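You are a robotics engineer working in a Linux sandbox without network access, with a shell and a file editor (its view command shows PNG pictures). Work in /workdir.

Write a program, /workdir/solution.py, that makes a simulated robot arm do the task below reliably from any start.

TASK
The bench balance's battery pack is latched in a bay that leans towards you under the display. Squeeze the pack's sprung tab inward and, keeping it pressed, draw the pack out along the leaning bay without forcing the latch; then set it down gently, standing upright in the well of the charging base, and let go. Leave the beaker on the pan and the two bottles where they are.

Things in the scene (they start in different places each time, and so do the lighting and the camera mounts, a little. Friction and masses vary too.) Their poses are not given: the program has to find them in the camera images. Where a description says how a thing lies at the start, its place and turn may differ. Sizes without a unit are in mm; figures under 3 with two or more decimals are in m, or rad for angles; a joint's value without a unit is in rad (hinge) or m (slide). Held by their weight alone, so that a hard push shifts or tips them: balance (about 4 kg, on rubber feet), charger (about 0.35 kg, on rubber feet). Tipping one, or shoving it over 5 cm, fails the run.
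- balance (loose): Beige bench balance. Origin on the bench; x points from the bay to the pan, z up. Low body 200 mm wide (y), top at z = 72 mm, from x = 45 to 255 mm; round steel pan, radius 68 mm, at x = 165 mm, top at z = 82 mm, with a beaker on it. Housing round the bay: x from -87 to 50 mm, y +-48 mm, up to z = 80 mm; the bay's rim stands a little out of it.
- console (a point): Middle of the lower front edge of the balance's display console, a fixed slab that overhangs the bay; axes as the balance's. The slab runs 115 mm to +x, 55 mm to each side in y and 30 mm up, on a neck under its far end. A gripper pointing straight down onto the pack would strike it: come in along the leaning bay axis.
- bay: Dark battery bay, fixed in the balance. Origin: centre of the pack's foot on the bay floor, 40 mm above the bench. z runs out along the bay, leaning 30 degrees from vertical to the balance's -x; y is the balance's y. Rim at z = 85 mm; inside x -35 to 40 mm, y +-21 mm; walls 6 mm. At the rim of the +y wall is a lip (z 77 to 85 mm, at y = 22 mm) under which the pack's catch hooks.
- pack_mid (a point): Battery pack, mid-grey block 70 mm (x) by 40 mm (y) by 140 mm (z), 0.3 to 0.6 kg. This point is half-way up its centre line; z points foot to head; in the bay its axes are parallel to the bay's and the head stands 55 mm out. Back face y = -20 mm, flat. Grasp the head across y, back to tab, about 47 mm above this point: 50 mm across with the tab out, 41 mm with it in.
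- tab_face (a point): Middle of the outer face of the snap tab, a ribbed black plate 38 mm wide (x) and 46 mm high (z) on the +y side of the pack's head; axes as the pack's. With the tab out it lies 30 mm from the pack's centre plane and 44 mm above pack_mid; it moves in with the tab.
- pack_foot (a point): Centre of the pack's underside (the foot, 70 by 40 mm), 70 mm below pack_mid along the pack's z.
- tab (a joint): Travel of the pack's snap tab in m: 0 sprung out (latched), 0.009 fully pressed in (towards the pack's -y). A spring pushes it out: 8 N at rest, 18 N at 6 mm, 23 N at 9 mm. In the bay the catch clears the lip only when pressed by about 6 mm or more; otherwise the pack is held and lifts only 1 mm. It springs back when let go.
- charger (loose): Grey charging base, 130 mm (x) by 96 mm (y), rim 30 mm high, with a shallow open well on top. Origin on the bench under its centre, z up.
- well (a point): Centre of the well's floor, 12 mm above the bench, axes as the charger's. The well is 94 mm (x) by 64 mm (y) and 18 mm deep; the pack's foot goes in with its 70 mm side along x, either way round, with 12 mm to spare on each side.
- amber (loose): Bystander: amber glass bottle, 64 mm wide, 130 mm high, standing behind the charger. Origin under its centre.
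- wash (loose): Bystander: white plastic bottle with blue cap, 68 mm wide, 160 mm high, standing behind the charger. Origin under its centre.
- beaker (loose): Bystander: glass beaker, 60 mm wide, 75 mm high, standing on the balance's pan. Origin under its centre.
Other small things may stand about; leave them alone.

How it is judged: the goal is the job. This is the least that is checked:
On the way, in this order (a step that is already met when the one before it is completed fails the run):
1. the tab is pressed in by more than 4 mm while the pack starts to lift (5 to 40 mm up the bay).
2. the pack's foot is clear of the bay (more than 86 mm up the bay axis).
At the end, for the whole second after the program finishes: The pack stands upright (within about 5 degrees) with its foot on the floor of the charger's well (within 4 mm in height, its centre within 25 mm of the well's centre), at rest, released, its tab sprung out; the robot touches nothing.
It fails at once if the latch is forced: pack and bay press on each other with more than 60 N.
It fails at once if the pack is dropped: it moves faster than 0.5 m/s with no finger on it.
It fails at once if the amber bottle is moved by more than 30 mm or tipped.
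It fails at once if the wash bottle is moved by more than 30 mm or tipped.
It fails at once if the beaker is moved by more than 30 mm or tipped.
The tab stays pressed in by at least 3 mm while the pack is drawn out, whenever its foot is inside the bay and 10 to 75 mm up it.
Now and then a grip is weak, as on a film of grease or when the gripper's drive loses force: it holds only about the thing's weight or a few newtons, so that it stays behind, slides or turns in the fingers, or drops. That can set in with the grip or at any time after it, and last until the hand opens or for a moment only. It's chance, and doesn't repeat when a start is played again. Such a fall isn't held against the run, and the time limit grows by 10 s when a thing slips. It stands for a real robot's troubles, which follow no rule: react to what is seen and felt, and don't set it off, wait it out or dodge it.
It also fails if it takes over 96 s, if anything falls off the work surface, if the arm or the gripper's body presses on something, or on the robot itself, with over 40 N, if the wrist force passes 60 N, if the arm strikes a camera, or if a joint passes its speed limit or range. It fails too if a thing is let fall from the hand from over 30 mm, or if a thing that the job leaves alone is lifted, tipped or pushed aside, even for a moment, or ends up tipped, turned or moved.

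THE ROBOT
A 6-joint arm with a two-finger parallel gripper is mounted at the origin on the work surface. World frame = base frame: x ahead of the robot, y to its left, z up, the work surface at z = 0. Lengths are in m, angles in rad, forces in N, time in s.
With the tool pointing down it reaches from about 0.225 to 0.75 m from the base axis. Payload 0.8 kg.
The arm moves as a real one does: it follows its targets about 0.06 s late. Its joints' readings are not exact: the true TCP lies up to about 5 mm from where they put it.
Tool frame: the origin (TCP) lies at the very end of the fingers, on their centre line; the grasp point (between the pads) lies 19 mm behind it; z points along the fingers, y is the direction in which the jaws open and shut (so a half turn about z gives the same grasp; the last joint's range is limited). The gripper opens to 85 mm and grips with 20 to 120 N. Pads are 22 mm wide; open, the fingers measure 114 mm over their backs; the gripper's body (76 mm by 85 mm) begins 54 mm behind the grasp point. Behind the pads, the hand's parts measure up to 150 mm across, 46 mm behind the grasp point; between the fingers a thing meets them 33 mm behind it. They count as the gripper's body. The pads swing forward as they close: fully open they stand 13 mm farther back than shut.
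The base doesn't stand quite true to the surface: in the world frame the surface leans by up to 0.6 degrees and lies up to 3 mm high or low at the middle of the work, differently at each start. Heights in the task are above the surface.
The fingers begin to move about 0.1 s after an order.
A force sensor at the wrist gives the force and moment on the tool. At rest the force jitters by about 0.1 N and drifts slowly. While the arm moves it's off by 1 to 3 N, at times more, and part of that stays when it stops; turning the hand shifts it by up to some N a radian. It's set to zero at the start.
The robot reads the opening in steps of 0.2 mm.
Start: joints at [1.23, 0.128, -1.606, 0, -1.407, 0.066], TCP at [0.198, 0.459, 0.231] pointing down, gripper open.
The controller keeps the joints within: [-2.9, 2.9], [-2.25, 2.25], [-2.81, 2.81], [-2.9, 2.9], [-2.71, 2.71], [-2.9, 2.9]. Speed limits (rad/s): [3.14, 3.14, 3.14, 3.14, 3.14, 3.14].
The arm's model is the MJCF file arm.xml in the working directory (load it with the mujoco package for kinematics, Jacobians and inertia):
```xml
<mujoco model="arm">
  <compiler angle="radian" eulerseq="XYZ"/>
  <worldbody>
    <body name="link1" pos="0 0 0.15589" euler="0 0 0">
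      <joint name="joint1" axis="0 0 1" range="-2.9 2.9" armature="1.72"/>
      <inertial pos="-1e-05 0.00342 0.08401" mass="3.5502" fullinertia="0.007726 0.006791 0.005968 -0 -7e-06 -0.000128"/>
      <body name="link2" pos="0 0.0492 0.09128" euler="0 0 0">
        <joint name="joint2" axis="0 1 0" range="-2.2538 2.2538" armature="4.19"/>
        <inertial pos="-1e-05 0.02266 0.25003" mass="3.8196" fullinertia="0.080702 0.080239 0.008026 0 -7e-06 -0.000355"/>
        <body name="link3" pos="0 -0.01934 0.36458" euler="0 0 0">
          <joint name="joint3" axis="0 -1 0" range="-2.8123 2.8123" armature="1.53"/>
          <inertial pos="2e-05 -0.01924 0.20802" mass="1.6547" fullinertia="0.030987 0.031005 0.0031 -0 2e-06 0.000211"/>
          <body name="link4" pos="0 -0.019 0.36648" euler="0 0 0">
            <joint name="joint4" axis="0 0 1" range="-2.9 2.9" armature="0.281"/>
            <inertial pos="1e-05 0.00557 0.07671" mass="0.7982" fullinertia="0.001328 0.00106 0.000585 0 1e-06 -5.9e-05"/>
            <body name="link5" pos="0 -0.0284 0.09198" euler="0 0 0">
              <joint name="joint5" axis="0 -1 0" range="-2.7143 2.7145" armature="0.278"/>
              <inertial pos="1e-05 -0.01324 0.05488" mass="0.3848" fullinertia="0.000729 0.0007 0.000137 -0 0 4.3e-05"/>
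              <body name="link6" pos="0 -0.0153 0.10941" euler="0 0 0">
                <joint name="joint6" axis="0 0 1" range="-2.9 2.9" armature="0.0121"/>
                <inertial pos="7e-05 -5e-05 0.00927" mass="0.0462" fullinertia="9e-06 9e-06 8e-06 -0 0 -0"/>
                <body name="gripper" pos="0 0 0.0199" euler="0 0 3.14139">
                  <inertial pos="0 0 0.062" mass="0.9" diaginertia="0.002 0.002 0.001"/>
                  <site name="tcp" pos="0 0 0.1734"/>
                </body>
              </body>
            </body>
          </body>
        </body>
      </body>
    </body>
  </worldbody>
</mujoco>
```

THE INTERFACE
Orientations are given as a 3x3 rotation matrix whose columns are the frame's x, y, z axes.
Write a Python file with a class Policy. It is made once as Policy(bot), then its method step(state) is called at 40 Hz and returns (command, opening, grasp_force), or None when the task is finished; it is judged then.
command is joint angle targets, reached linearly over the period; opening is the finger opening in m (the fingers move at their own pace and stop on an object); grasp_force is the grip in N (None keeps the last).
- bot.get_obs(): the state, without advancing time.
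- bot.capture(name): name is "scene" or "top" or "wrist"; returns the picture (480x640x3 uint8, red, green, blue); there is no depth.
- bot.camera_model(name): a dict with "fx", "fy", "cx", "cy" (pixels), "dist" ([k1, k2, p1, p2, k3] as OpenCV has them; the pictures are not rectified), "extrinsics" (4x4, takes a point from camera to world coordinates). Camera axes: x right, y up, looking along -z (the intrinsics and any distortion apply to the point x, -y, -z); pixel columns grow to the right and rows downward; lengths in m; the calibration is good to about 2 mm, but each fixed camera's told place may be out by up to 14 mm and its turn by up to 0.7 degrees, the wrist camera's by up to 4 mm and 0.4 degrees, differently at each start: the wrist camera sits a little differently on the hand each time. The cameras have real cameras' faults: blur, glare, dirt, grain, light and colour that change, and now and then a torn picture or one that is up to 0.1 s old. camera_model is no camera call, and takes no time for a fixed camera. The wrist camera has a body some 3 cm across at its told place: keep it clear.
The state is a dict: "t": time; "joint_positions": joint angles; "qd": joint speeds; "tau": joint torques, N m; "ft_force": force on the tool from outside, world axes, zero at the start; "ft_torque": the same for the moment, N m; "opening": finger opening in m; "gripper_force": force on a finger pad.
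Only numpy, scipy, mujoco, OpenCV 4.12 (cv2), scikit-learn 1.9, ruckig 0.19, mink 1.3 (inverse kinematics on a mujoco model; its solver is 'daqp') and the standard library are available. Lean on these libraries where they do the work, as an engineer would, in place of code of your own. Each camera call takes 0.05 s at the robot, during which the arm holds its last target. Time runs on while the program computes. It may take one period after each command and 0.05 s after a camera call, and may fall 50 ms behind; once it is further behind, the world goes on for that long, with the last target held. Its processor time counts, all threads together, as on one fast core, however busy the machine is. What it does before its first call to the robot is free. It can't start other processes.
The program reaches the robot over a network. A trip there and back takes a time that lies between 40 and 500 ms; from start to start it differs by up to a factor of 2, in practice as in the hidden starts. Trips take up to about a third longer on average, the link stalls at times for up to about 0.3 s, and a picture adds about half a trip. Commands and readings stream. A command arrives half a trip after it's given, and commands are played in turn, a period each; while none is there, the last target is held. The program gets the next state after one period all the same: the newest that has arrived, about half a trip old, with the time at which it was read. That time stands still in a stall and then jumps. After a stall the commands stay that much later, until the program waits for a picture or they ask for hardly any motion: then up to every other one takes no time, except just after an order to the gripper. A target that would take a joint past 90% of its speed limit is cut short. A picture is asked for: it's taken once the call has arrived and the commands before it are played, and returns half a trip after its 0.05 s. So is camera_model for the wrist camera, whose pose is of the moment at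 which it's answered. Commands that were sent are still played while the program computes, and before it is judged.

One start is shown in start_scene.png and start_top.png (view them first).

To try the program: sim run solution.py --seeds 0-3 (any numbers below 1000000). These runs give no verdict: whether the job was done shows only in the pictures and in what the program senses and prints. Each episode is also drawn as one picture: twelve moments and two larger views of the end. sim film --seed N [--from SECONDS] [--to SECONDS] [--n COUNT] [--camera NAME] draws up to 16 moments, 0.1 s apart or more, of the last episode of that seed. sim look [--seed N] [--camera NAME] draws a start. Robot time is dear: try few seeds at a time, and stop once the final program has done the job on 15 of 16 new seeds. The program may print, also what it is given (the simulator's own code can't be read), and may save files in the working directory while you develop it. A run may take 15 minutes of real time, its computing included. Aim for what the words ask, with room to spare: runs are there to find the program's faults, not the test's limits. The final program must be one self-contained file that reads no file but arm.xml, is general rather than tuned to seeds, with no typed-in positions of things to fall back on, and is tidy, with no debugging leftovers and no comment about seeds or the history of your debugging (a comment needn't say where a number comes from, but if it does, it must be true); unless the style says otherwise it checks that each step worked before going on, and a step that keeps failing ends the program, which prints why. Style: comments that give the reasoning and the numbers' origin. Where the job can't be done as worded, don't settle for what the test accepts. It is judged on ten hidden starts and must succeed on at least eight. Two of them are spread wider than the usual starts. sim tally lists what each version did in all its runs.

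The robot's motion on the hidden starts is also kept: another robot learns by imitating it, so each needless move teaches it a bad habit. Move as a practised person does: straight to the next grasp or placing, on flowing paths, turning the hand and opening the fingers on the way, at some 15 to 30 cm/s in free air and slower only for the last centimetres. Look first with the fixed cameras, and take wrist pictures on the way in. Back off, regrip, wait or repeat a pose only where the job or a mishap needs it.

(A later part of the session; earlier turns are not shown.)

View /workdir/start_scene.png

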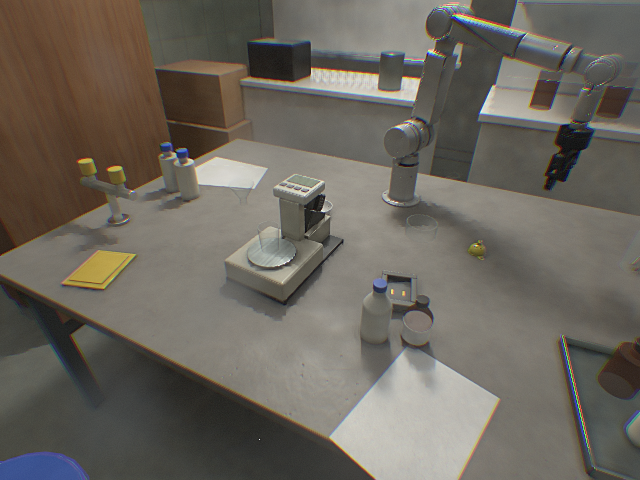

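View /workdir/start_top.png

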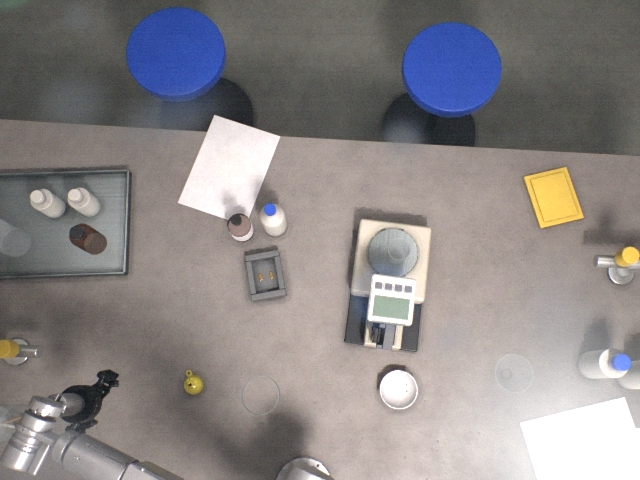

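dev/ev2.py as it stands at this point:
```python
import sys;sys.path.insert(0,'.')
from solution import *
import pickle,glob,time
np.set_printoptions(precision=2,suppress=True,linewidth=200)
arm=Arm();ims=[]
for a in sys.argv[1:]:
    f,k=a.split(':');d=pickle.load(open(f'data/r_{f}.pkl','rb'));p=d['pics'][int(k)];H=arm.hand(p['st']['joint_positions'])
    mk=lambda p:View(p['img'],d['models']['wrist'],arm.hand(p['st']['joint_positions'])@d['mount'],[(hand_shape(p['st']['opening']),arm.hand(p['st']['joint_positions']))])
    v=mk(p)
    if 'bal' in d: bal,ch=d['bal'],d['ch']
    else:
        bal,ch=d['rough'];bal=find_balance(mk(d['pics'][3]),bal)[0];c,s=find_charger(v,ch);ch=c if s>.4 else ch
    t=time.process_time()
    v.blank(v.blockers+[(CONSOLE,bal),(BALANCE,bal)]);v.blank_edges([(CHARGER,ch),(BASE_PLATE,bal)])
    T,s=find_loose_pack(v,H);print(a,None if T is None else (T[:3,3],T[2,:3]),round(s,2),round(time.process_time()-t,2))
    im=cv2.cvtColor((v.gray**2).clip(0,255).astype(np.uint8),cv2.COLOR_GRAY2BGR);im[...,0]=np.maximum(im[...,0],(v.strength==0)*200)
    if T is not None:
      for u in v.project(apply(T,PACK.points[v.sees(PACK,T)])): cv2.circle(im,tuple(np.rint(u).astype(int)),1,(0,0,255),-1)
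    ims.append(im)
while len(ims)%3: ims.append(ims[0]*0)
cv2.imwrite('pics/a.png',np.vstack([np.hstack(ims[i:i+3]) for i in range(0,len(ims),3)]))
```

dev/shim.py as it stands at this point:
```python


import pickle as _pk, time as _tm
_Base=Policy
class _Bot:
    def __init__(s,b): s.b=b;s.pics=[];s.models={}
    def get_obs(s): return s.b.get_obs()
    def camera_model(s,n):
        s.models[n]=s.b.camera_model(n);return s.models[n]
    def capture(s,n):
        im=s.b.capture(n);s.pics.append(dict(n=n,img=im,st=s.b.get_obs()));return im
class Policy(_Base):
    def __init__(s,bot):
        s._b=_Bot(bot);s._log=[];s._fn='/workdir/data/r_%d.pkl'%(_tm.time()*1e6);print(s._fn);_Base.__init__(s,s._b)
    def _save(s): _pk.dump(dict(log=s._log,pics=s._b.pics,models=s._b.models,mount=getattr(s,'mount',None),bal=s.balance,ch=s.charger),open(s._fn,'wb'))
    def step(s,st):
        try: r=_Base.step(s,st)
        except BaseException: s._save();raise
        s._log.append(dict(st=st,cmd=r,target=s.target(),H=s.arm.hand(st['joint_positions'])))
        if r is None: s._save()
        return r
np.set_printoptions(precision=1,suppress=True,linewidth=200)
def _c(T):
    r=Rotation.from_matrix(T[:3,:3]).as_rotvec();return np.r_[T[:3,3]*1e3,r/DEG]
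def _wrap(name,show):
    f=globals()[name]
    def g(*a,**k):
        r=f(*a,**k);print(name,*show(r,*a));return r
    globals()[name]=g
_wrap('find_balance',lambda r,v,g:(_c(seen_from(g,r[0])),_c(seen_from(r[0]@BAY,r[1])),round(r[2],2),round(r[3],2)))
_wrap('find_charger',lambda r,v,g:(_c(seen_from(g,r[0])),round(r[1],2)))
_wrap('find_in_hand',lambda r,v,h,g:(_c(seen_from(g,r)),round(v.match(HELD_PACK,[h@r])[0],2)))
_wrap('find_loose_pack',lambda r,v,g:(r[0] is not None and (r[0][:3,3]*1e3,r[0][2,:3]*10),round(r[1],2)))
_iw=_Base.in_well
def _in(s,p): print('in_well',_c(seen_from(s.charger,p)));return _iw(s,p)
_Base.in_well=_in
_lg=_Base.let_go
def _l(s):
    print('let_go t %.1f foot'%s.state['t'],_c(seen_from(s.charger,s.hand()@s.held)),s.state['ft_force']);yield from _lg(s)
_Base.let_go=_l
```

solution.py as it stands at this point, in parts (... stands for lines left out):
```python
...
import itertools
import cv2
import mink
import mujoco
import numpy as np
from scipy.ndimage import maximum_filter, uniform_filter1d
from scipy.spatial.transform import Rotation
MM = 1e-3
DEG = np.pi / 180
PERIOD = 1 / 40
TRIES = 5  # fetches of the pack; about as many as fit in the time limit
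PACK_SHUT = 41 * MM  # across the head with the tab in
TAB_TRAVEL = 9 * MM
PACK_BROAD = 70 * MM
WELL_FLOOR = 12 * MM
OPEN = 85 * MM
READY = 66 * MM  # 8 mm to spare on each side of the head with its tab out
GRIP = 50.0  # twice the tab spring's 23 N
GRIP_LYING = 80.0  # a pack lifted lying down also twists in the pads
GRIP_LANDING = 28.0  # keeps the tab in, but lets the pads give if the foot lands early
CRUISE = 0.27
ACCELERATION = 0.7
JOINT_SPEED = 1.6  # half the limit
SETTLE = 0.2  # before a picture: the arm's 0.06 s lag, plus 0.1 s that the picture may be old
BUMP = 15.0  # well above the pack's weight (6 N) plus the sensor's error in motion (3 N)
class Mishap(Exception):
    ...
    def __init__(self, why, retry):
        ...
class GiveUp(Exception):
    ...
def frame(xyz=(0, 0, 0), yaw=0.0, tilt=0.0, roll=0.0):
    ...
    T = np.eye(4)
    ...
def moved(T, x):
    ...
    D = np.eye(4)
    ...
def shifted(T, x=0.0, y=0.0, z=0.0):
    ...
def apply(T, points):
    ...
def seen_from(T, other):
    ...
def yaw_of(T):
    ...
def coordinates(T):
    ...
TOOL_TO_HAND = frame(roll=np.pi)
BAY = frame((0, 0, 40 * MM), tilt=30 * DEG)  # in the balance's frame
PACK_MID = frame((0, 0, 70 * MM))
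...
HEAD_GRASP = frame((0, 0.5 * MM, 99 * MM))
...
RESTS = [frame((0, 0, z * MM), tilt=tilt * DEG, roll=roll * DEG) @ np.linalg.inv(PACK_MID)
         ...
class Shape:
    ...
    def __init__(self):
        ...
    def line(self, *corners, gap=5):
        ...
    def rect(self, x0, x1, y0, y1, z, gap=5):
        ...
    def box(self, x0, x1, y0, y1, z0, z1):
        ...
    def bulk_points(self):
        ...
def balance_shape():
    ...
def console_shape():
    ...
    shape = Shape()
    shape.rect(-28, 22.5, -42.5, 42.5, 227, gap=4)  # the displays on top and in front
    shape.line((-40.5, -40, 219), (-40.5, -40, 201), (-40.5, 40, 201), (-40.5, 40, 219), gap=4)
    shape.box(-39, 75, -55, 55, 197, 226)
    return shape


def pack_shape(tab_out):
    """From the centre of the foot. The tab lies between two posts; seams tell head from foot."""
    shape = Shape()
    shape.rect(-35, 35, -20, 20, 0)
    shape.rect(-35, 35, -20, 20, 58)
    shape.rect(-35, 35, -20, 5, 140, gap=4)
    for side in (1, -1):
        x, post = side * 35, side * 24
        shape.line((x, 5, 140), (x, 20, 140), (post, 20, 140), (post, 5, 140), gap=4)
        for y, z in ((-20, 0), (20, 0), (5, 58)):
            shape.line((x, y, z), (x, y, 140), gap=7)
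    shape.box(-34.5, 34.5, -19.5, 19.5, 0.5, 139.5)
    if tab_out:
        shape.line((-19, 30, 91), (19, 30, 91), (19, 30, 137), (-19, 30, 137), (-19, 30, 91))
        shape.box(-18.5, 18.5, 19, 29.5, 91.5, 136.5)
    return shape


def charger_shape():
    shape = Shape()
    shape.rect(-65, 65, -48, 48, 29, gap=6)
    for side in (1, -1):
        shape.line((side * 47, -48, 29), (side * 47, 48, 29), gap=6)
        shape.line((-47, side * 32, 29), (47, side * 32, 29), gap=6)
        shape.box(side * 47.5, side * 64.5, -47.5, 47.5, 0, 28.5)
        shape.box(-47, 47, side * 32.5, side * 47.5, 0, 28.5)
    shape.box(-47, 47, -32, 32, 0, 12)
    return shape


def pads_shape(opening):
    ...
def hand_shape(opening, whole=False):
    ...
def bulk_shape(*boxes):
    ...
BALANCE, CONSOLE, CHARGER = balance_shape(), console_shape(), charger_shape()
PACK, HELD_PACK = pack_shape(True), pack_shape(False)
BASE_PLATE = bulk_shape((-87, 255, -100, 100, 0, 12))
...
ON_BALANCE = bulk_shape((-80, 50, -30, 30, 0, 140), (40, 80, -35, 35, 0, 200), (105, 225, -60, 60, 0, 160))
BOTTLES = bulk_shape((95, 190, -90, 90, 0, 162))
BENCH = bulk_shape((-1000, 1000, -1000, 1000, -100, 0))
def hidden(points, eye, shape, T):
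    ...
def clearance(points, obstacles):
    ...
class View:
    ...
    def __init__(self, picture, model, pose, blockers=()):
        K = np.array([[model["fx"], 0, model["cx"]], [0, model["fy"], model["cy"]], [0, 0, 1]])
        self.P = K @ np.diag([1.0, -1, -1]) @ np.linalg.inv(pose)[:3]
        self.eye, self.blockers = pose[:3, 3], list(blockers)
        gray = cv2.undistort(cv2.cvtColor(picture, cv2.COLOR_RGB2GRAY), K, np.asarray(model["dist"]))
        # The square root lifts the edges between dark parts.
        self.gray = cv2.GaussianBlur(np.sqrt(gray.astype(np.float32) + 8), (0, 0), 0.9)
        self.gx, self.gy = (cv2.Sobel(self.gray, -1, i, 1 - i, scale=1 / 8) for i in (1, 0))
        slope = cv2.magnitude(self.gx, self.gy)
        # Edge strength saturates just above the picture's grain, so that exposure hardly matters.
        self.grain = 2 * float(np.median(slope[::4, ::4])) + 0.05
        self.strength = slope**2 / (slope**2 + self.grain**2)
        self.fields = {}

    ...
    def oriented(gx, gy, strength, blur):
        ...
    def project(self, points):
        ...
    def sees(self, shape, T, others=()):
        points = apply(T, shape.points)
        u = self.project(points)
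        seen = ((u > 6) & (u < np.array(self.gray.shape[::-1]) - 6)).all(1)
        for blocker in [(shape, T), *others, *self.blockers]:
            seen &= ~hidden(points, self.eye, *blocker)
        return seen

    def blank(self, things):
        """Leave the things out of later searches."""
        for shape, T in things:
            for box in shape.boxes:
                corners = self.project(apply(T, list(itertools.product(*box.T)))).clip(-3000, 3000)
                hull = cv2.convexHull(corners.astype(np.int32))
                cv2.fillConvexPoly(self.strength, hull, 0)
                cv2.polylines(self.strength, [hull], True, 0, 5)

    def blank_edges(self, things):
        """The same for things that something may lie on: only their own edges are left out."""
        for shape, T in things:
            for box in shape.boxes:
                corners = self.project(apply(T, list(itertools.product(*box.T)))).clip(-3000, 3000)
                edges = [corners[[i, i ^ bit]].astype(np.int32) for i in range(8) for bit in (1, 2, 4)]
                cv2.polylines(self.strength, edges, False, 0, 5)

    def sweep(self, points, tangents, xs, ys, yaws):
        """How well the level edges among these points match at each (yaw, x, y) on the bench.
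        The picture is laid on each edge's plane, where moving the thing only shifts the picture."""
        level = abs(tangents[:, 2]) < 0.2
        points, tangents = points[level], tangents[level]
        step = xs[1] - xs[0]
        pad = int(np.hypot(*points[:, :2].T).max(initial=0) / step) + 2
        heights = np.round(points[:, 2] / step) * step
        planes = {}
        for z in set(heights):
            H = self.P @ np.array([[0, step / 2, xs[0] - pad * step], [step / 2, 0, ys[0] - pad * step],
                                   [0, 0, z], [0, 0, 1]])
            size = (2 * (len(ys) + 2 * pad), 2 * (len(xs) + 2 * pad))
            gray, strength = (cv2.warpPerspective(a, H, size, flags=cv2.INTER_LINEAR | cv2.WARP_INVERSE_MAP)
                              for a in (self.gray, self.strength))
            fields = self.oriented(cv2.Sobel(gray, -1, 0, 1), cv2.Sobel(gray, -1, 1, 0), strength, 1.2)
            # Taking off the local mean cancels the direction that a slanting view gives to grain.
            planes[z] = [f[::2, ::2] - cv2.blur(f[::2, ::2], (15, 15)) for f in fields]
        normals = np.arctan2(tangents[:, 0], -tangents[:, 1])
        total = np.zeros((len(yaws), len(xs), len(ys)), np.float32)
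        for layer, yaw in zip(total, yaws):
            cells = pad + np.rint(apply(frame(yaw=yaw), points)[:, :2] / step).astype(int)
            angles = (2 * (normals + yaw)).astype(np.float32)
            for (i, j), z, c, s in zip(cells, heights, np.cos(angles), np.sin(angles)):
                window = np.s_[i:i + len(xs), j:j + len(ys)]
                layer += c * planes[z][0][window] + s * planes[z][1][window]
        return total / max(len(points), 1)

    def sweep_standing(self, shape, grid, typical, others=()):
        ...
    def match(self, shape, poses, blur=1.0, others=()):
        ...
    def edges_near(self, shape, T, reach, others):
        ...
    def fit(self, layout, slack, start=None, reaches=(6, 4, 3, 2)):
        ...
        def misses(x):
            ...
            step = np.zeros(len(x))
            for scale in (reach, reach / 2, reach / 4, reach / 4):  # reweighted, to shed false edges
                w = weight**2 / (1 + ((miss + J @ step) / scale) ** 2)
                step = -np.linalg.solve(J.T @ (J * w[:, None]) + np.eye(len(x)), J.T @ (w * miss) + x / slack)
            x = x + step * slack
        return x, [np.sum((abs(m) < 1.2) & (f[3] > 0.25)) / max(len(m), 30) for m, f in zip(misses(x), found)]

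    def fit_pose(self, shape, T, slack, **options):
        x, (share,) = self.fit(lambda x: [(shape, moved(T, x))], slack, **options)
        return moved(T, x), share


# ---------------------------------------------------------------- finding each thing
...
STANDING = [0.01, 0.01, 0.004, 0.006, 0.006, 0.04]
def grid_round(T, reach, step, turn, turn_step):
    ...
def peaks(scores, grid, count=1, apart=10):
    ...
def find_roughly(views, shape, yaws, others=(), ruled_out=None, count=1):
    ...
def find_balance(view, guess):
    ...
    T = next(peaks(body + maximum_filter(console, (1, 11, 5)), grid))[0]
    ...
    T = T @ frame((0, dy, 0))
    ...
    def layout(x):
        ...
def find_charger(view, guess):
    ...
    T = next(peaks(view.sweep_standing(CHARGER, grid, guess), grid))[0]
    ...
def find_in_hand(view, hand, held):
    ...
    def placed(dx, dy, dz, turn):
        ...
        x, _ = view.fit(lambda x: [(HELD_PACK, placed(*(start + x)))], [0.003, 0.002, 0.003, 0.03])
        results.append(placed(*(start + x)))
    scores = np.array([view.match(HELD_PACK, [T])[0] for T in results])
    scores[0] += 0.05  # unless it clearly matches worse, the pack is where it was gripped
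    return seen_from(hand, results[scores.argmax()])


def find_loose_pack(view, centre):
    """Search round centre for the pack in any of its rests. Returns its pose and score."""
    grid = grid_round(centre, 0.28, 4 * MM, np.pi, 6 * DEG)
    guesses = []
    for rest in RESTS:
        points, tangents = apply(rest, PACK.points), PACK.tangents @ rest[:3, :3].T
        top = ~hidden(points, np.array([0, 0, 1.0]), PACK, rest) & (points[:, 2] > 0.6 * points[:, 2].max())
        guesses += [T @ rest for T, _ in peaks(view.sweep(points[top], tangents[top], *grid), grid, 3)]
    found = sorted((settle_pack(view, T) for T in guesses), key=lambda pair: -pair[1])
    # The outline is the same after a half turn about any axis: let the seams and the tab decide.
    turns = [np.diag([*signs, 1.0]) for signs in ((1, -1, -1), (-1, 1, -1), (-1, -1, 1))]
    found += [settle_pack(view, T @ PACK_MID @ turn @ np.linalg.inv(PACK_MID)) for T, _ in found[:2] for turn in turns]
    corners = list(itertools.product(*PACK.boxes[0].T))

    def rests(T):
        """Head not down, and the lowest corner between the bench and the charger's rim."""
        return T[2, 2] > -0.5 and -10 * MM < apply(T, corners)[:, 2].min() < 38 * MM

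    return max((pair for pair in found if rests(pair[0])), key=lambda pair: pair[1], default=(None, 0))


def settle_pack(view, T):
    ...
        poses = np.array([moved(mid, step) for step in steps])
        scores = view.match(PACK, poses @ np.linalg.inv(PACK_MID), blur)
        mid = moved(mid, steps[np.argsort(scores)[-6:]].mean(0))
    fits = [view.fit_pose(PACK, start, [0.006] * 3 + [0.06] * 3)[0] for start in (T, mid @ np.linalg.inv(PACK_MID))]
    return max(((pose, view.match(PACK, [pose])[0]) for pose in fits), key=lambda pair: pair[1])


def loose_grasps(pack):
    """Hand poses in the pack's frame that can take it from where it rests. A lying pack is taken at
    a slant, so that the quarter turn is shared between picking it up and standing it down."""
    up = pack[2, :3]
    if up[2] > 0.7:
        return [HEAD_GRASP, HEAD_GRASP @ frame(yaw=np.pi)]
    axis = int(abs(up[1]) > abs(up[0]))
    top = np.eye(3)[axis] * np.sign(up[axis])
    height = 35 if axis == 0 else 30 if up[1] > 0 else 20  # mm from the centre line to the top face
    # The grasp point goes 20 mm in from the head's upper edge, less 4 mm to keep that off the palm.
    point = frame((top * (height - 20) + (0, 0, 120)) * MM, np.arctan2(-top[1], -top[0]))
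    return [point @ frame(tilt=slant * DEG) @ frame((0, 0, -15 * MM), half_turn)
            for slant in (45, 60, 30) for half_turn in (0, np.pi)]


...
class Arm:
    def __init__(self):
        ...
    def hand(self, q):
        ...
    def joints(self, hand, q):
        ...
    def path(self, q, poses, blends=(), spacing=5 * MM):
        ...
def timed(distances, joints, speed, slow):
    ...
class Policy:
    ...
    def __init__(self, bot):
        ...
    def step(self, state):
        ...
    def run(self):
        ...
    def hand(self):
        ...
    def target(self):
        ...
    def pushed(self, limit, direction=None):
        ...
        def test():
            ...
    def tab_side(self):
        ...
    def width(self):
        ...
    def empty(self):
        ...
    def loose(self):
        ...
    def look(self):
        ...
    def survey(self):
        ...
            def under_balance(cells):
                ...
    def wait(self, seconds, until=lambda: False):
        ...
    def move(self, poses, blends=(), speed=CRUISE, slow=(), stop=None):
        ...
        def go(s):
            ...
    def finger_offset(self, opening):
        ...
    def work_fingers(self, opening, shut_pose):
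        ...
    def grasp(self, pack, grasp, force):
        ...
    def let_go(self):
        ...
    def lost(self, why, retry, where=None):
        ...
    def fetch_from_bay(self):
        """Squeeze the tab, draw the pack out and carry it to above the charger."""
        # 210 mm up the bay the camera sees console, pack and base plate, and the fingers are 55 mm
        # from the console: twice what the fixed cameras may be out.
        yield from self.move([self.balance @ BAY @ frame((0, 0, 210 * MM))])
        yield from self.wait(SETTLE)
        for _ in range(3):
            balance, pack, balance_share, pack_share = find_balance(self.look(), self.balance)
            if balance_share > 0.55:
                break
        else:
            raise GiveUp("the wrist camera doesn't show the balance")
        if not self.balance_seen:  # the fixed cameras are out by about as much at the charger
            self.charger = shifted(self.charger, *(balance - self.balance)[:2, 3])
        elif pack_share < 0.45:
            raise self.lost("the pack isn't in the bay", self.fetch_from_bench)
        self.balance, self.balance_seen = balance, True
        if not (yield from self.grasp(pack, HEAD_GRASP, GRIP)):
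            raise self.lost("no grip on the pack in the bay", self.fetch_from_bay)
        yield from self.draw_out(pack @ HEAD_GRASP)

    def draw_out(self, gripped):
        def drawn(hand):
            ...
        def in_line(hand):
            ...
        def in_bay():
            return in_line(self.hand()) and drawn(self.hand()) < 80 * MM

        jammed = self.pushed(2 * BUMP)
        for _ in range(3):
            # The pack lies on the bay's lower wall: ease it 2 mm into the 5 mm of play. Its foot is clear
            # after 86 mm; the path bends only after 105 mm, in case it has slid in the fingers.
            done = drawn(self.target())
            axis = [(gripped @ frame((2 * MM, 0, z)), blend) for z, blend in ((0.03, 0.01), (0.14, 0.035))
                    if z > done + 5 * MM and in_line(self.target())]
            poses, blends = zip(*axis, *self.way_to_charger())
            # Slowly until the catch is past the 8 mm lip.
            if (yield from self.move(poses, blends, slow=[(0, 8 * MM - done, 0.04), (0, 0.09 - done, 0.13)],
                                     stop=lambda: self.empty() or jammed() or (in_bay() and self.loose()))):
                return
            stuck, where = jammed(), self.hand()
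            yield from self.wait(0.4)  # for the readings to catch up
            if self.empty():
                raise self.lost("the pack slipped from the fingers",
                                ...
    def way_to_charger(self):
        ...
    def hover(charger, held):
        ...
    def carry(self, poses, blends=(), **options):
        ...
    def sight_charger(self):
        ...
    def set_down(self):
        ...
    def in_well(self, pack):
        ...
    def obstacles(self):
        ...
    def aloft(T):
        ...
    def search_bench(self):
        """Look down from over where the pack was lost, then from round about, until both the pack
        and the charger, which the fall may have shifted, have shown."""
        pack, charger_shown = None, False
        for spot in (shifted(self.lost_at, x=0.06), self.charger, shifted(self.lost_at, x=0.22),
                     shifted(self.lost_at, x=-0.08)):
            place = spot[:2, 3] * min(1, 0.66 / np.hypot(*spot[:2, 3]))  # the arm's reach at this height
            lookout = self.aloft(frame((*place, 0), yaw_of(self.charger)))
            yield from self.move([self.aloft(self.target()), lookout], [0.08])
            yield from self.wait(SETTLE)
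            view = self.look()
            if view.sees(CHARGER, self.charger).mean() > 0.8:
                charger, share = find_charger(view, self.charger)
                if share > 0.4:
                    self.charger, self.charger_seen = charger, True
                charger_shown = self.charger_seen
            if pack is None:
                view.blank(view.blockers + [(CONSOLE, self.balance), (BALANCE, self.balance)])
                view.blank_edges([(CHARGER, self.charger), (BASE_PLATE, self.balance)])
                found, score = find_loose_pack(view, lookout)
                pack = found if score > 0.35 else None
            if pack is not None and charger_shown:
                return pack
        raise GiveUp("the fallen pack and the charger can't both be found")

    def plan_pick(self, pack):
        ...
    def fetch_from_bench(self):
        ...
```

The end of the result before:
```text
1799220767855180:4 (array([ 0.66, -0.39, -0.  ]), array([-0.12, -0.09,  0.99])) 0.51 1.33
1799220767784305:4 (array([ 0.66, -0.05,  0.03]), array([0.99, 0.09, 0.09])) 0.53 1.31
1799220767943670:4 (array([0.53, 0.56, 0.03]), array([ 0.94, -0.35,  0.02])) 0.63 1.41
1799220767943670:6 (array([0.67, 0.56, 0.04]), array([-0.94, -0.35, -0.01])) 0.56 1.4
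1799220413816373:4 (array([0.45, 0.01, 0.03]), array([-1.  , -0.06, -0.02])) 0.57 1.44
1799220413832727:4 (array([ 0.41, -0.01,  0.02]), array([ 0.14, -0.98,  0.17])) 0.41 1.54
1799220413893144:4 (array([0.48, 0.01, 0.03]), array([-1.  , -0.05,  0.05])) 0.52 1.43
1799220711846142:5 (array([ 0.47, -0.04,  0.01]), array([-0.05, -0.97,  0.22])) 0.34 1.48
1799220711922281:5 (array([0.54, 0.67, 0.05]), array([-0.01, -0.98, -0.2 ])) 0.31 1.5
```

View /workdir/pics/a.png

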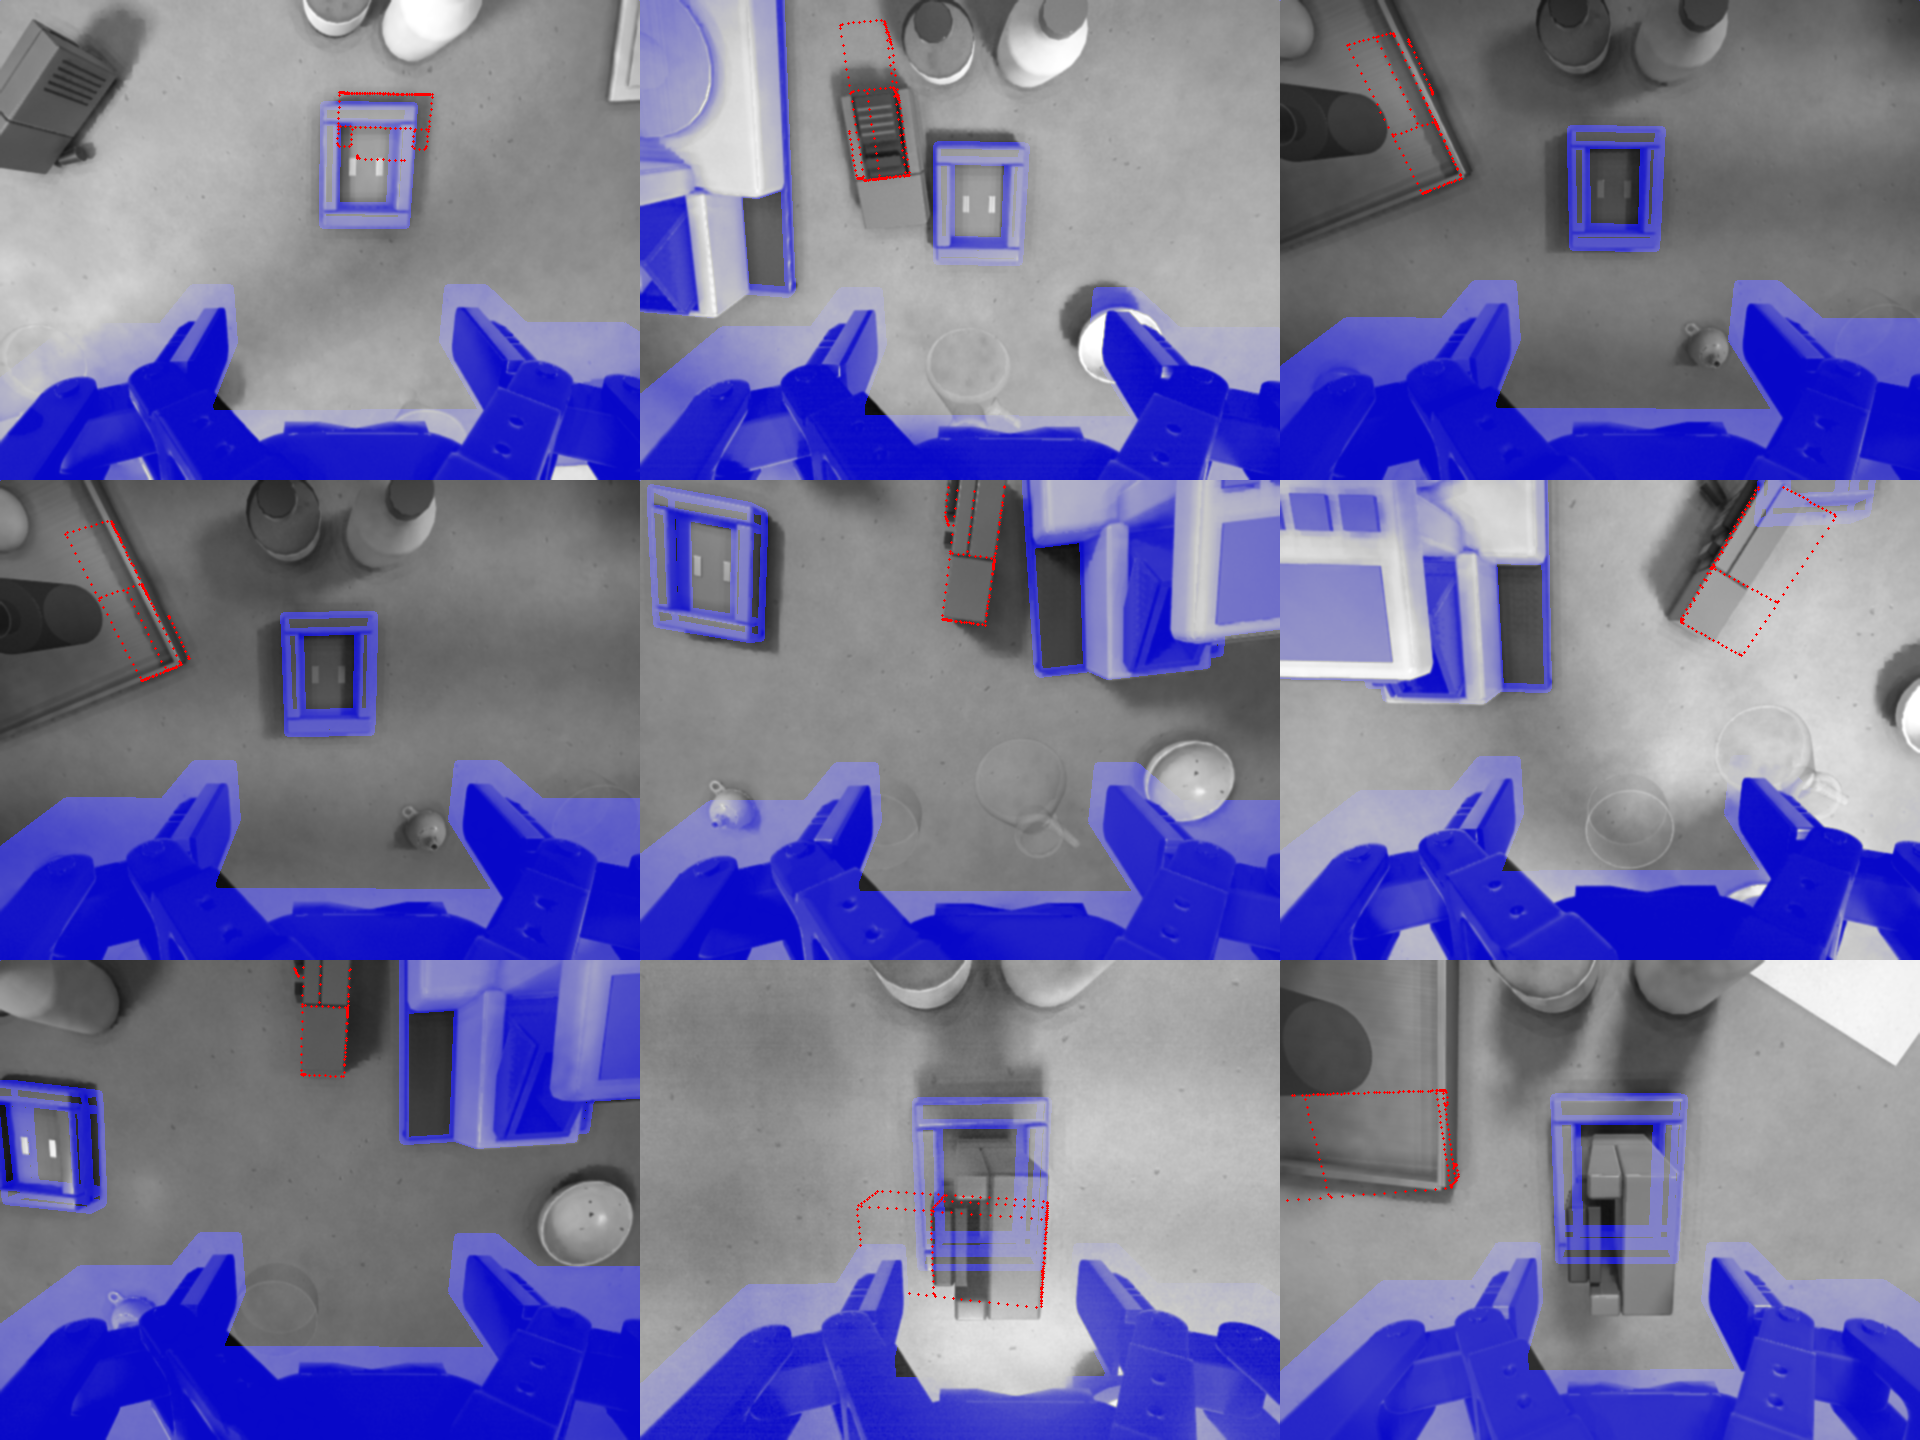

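```bash
cd /workdir; python - <<'E'
s=open('solution.py').read()
a=s.index("def find_loose_pack");b=s.index("def loose_grasps")
s=s[:a]+'''def upper_edges(T):
    """The pack's edges that face up when it lies at T."""
    points = apply(T, PACK.points)
    above = points.mean(0) + (0, 0, 1)
    keep = ~hidden(points, above, PACK, T) & (points[:, 2] > points[:, 2].min() + 0.4 * np.ptp(points[:, 2]))
    shape = Shape()
    shape.points, shape.tangents, shape.boxes = PACK.points[keep], PACK.tangents[keep], PACK.boxes
    return shape


def settle_pack(view, T, askew=False):
    """Refine a loose pack's pose; returns it with its evidence. If it may lie askew on something,
    all six coordinates are first searched by a narrowing random search."""
    mid, to_foot = T @ PACK_MID, np.linalg.inv(PACK_MID)
    if askew:
        random = np.random.default_rng(0)
        for spread, blur in ((1, 4.0), (1, 4.0), (1, 3.0), (0.7, 3.0), (0.5, 2.0), (0.3, 2.0)):
            steps = random.normal(size=(200, 6)) * spread * ([6 * MM] * 3 + [6 * DEG] * 3)
            steps[0] = 0
            scores = view.match(PACK, np.array([moved(mid, step) for step in steps]) @ to_foot, blur)
            mid = moved(mid, steps[np.argsort(scores)[-6:]].mean(0))
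    x, _ = view.fit(lambda x: [(PACK, moved(mid, x) @ to_foot)], [0.004] * 3 + [0.04] * 3)
    T = moved(mid, x) @ to_foot
    return T, view.evidence(upper_edges(T), T)


def find_loose_pack(view, centre, well):
    """Search round centre for the pack in any of its rests. Returns its pose and its evidence."""
    grid = grid_round(centre, 0.24, 3 * MM, np.pi, 5 * DEG)
    guesses = [well, well @ frame(yaw=np.pi)]
    for rest in RESTS:
        upper = upper_edges(rest)
        scores = view.sweep(apply(rest, upper.points), upper.tangents @ rest[:3, :3].T, *grid)
        guesses += [T @ rest for T, _ in peaks(scores, grid, 4, apart=5)]
    corners = list(itertools.product(*PACK.boxes[0].T))

    def merit(pair):
        """The head isn't down, and the lowest corner is between the bench and the charger's rim."""
        T, evidence = pair
        return evidence if T[2, 2] > -0.5 and -8 * MM < apply(T, corners)[:, 2].min() < 36 * MM else -1

    found = sorted((settle_pack(view, T) for T in guesses), key=merit, reverse=True)
    found += [settle_pack(view, T, askew=True) for T in guesses[:2] + [T for T, _ in found[:5]]]
    # The outline is the same after a half turn about any axis: let the seams and the tab decide.
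    best = max(found, key=merit)[0]
    for signs in ((1, -1, -1, 1), (-1, 1, -1, 1), (-1, -1, 1, 1)):
        found.append(settle_pack(view, best @ PACK_MID @ np.diag(signs) @ np.linalg.inv(PACK_MID)))
    best = max(found, key=merit)
    return best[0], merit(best)


'''+s[b:]
s=s.replace('''    def fit_pose(self''','''    def evidence(self, shape, T):
        """From -1 to 1: points on a sharp edge count for the pose, points in plain view without one
        count against it."""
        points, normal, pixel, weight = self.edges_near(shape, T, 2, ())
        u = self.project(apply(T, points))
        shown = ~self.blanked[tuple(np.rint(u).astype(int).T[::-1])].astype(bool)
        hit = (abs(((u - pixel) * normal).sum(1)) < 1.6) * np.minimum(weight / 0.4, 1)
        return (2 * hit - 1)[shown].sum() / len(shape.points)

    def fit_pose(self''')
s=s.replace("        self.fields = {}\n","        self.blanked = np.zeros(gray.shape, np.uint8)\n        self.fields = {}\n")
a=s.index("    def blank(self");b=s.index("    def sweep(self")
s=s[:a]+'''    def blank(self, things, solid):
        """Leave things out of later searches: wholly if solid, else only their boxes' edges, so that
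        what lies on them still shows."""
        for shape, T in things:
            for box in shape.boxes:
                corners = self.project(apply(T, list(itertools.product(*box.T)))).clip(-3000, 3000).astype(np.int32)
                edges = [corners[[i, i ^ bit]] for i in range(8) for bit in (1, 2, 4)]
                cv2.polylines(self.blanked, edges, False, 1, 4)
                if solid:
                    cv2.fillConvexPoly(self.blanked, cv2.convexHull(corners), 1)
        self.strength[self.blanked > 0] = 0

'''+s[b:]
s=s.replace('''view.blank(view.blockers + [(CONSOLE, self.balance), (BALANCE, self.balance)])
                view.blank_edges([(CHARGER, self.charger), (BASE_PLATE, self.balance)])
                found, score = find_loose_pack(view, lookout)''','''view.blank(view.blockers + [(CONSOLE, self.balance), (BALANCE, self.balance)], solid=True)
                view.blank([(CHARGER, self.charger), (BASE_PLATE, self.balance)], solid=False)
                found, score = find_loose_pack(view, lookout, self.charger @ frame((0, 0, WELL_FLOOR)))''')
a=s.index("def pack_shape");b=s.index("def charger_shape")
s=s[:a]+'''def pack_shape(tab_out):
    """From the centre of the foot. The tab lies between two posts; seams tell head from foot.
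    The edges are rounded, so they show 0.4 mm inside the block."""
    shape = Shape()
    x, y, top = 34.6, 19.6, 139.6
    shape.rect(-x, x, -y, y, 0.4)
    shape.rect(-x, x, -y, y, 58)
    shape.rect(-x, x, -y, 5, top, gap=4)
    for side in (1, -1):
        edge, post = side * x, side * 24
        shape.line((edge, 5, top), (edge, y, top), (post, y, top), (post, 5, top), gap=4)
        for a, b, z in ((edge, -y, 0), (edge, y, 0), (edge, 5, 58), (post, y, 58)):
            shape.line((a, b, z), (a, b, top), gap=6)
    shape.box(-34.5, 34.5, -19.5, 19.5, 0.5, 139.5)
    if tab_out:
        shape.line((-19, 30, 91), (19, 30, 91), (19, 30, 137), (-19, 30, 137), (-19, 30, 91))
        shape.box(-18.5, 18.5, 19, 29.5, 91.5, 136.5)
    return shape


'''+s[b:]
open('solution.py','w').write(s)
s=open('dev/ev2.py').read()
s=s.replace("(BALANCE,bal)]);v.blank_edges([(CHARGER,ch),(BASE_PLATE,bal)])","(BALANCE,bal)],True);v.blank([(CHARGER,ch),(BASE_PLATE,bal)],False)").replace("find_loose_pack(v,H)","find_loose_pack(v,H,ch@frame((0,0,.012)))")
open('dev/ev2.py','w').write(s)
E
sed -i "s/_wrap('find_loose_pack',lambda r,v,g/_wrap('settle_packX',lambda r,v,g/; /settle_packX/d" dev/shim.py; cat >> dev/shim.py <<'E'
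_wrap('find_loose_pack',lambda r,*a:(r[0][:3,3]*1e3,r[0][2,:3]*10,round(r[1],2)))
_sp=settle_pack
def settle_pack(v,T,askew=False):
    import sys
    r=_sp(v,T,askew)
    if sys._getframe(1).f_code.co_name in('set_down','fetch_from_bench'): print('settle',_c(seen_from(T,r[0])),round(r[1],2))
    return r
E
python dev/ev2.py 1799220767855180:4 1799220767784305:4 1799220767943670:4 1799220767943670:6 1799220413816373:4 1799220413832727:4 1799220413893144:4 1799220711846142:5 1799220711922281:5
```

View /workdir/pics/a.png

```text
1799220767855180:4 (array([ 0.66, -0.39,  0.  ]), array([-0.15, -0.09,  0.98])) 0.34 1.54
1799220767784305:4 (array([ 0.47, -0.02,  0.02]), array([-0.03,  1.  ,  0.  ])) 0.66 1.52
1799220767943670:4 (array([0.67, 0.57, 0.04]), array([-0.94, -0.35, -0.03])) 0.34 1.52
1799220767943670:6 (array([0.67, 0.56, 0.04]), array([-0.99, -0.11, -0.01])) 0.2 1.55
1799220413816373:4 (array([0.45, 0.01, 0.03]), array([-1.  , -0.02,  0.01])) 0.41 1.48
1799220413832727:4 (array([0.42, 0.01, 0.03]), array([-1.  , -0.  , -0.01])) 0.59 1.48
1799220413893144:4 (array([0.48, 0.02, 0.04]), array([-1.  , -0.04,  0.04])) 0.35 1.5
1799220711846142:5 (array([ 0.5 , -0.14,  0.01]), array([-0.02,  0.01,  1.  ])) 0.37 1.54
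1799220711922281:5 (array([0.57, 0.4 , 0.02]), array([0.01, 0.  , 1.  ])) 0.45 1.58
```

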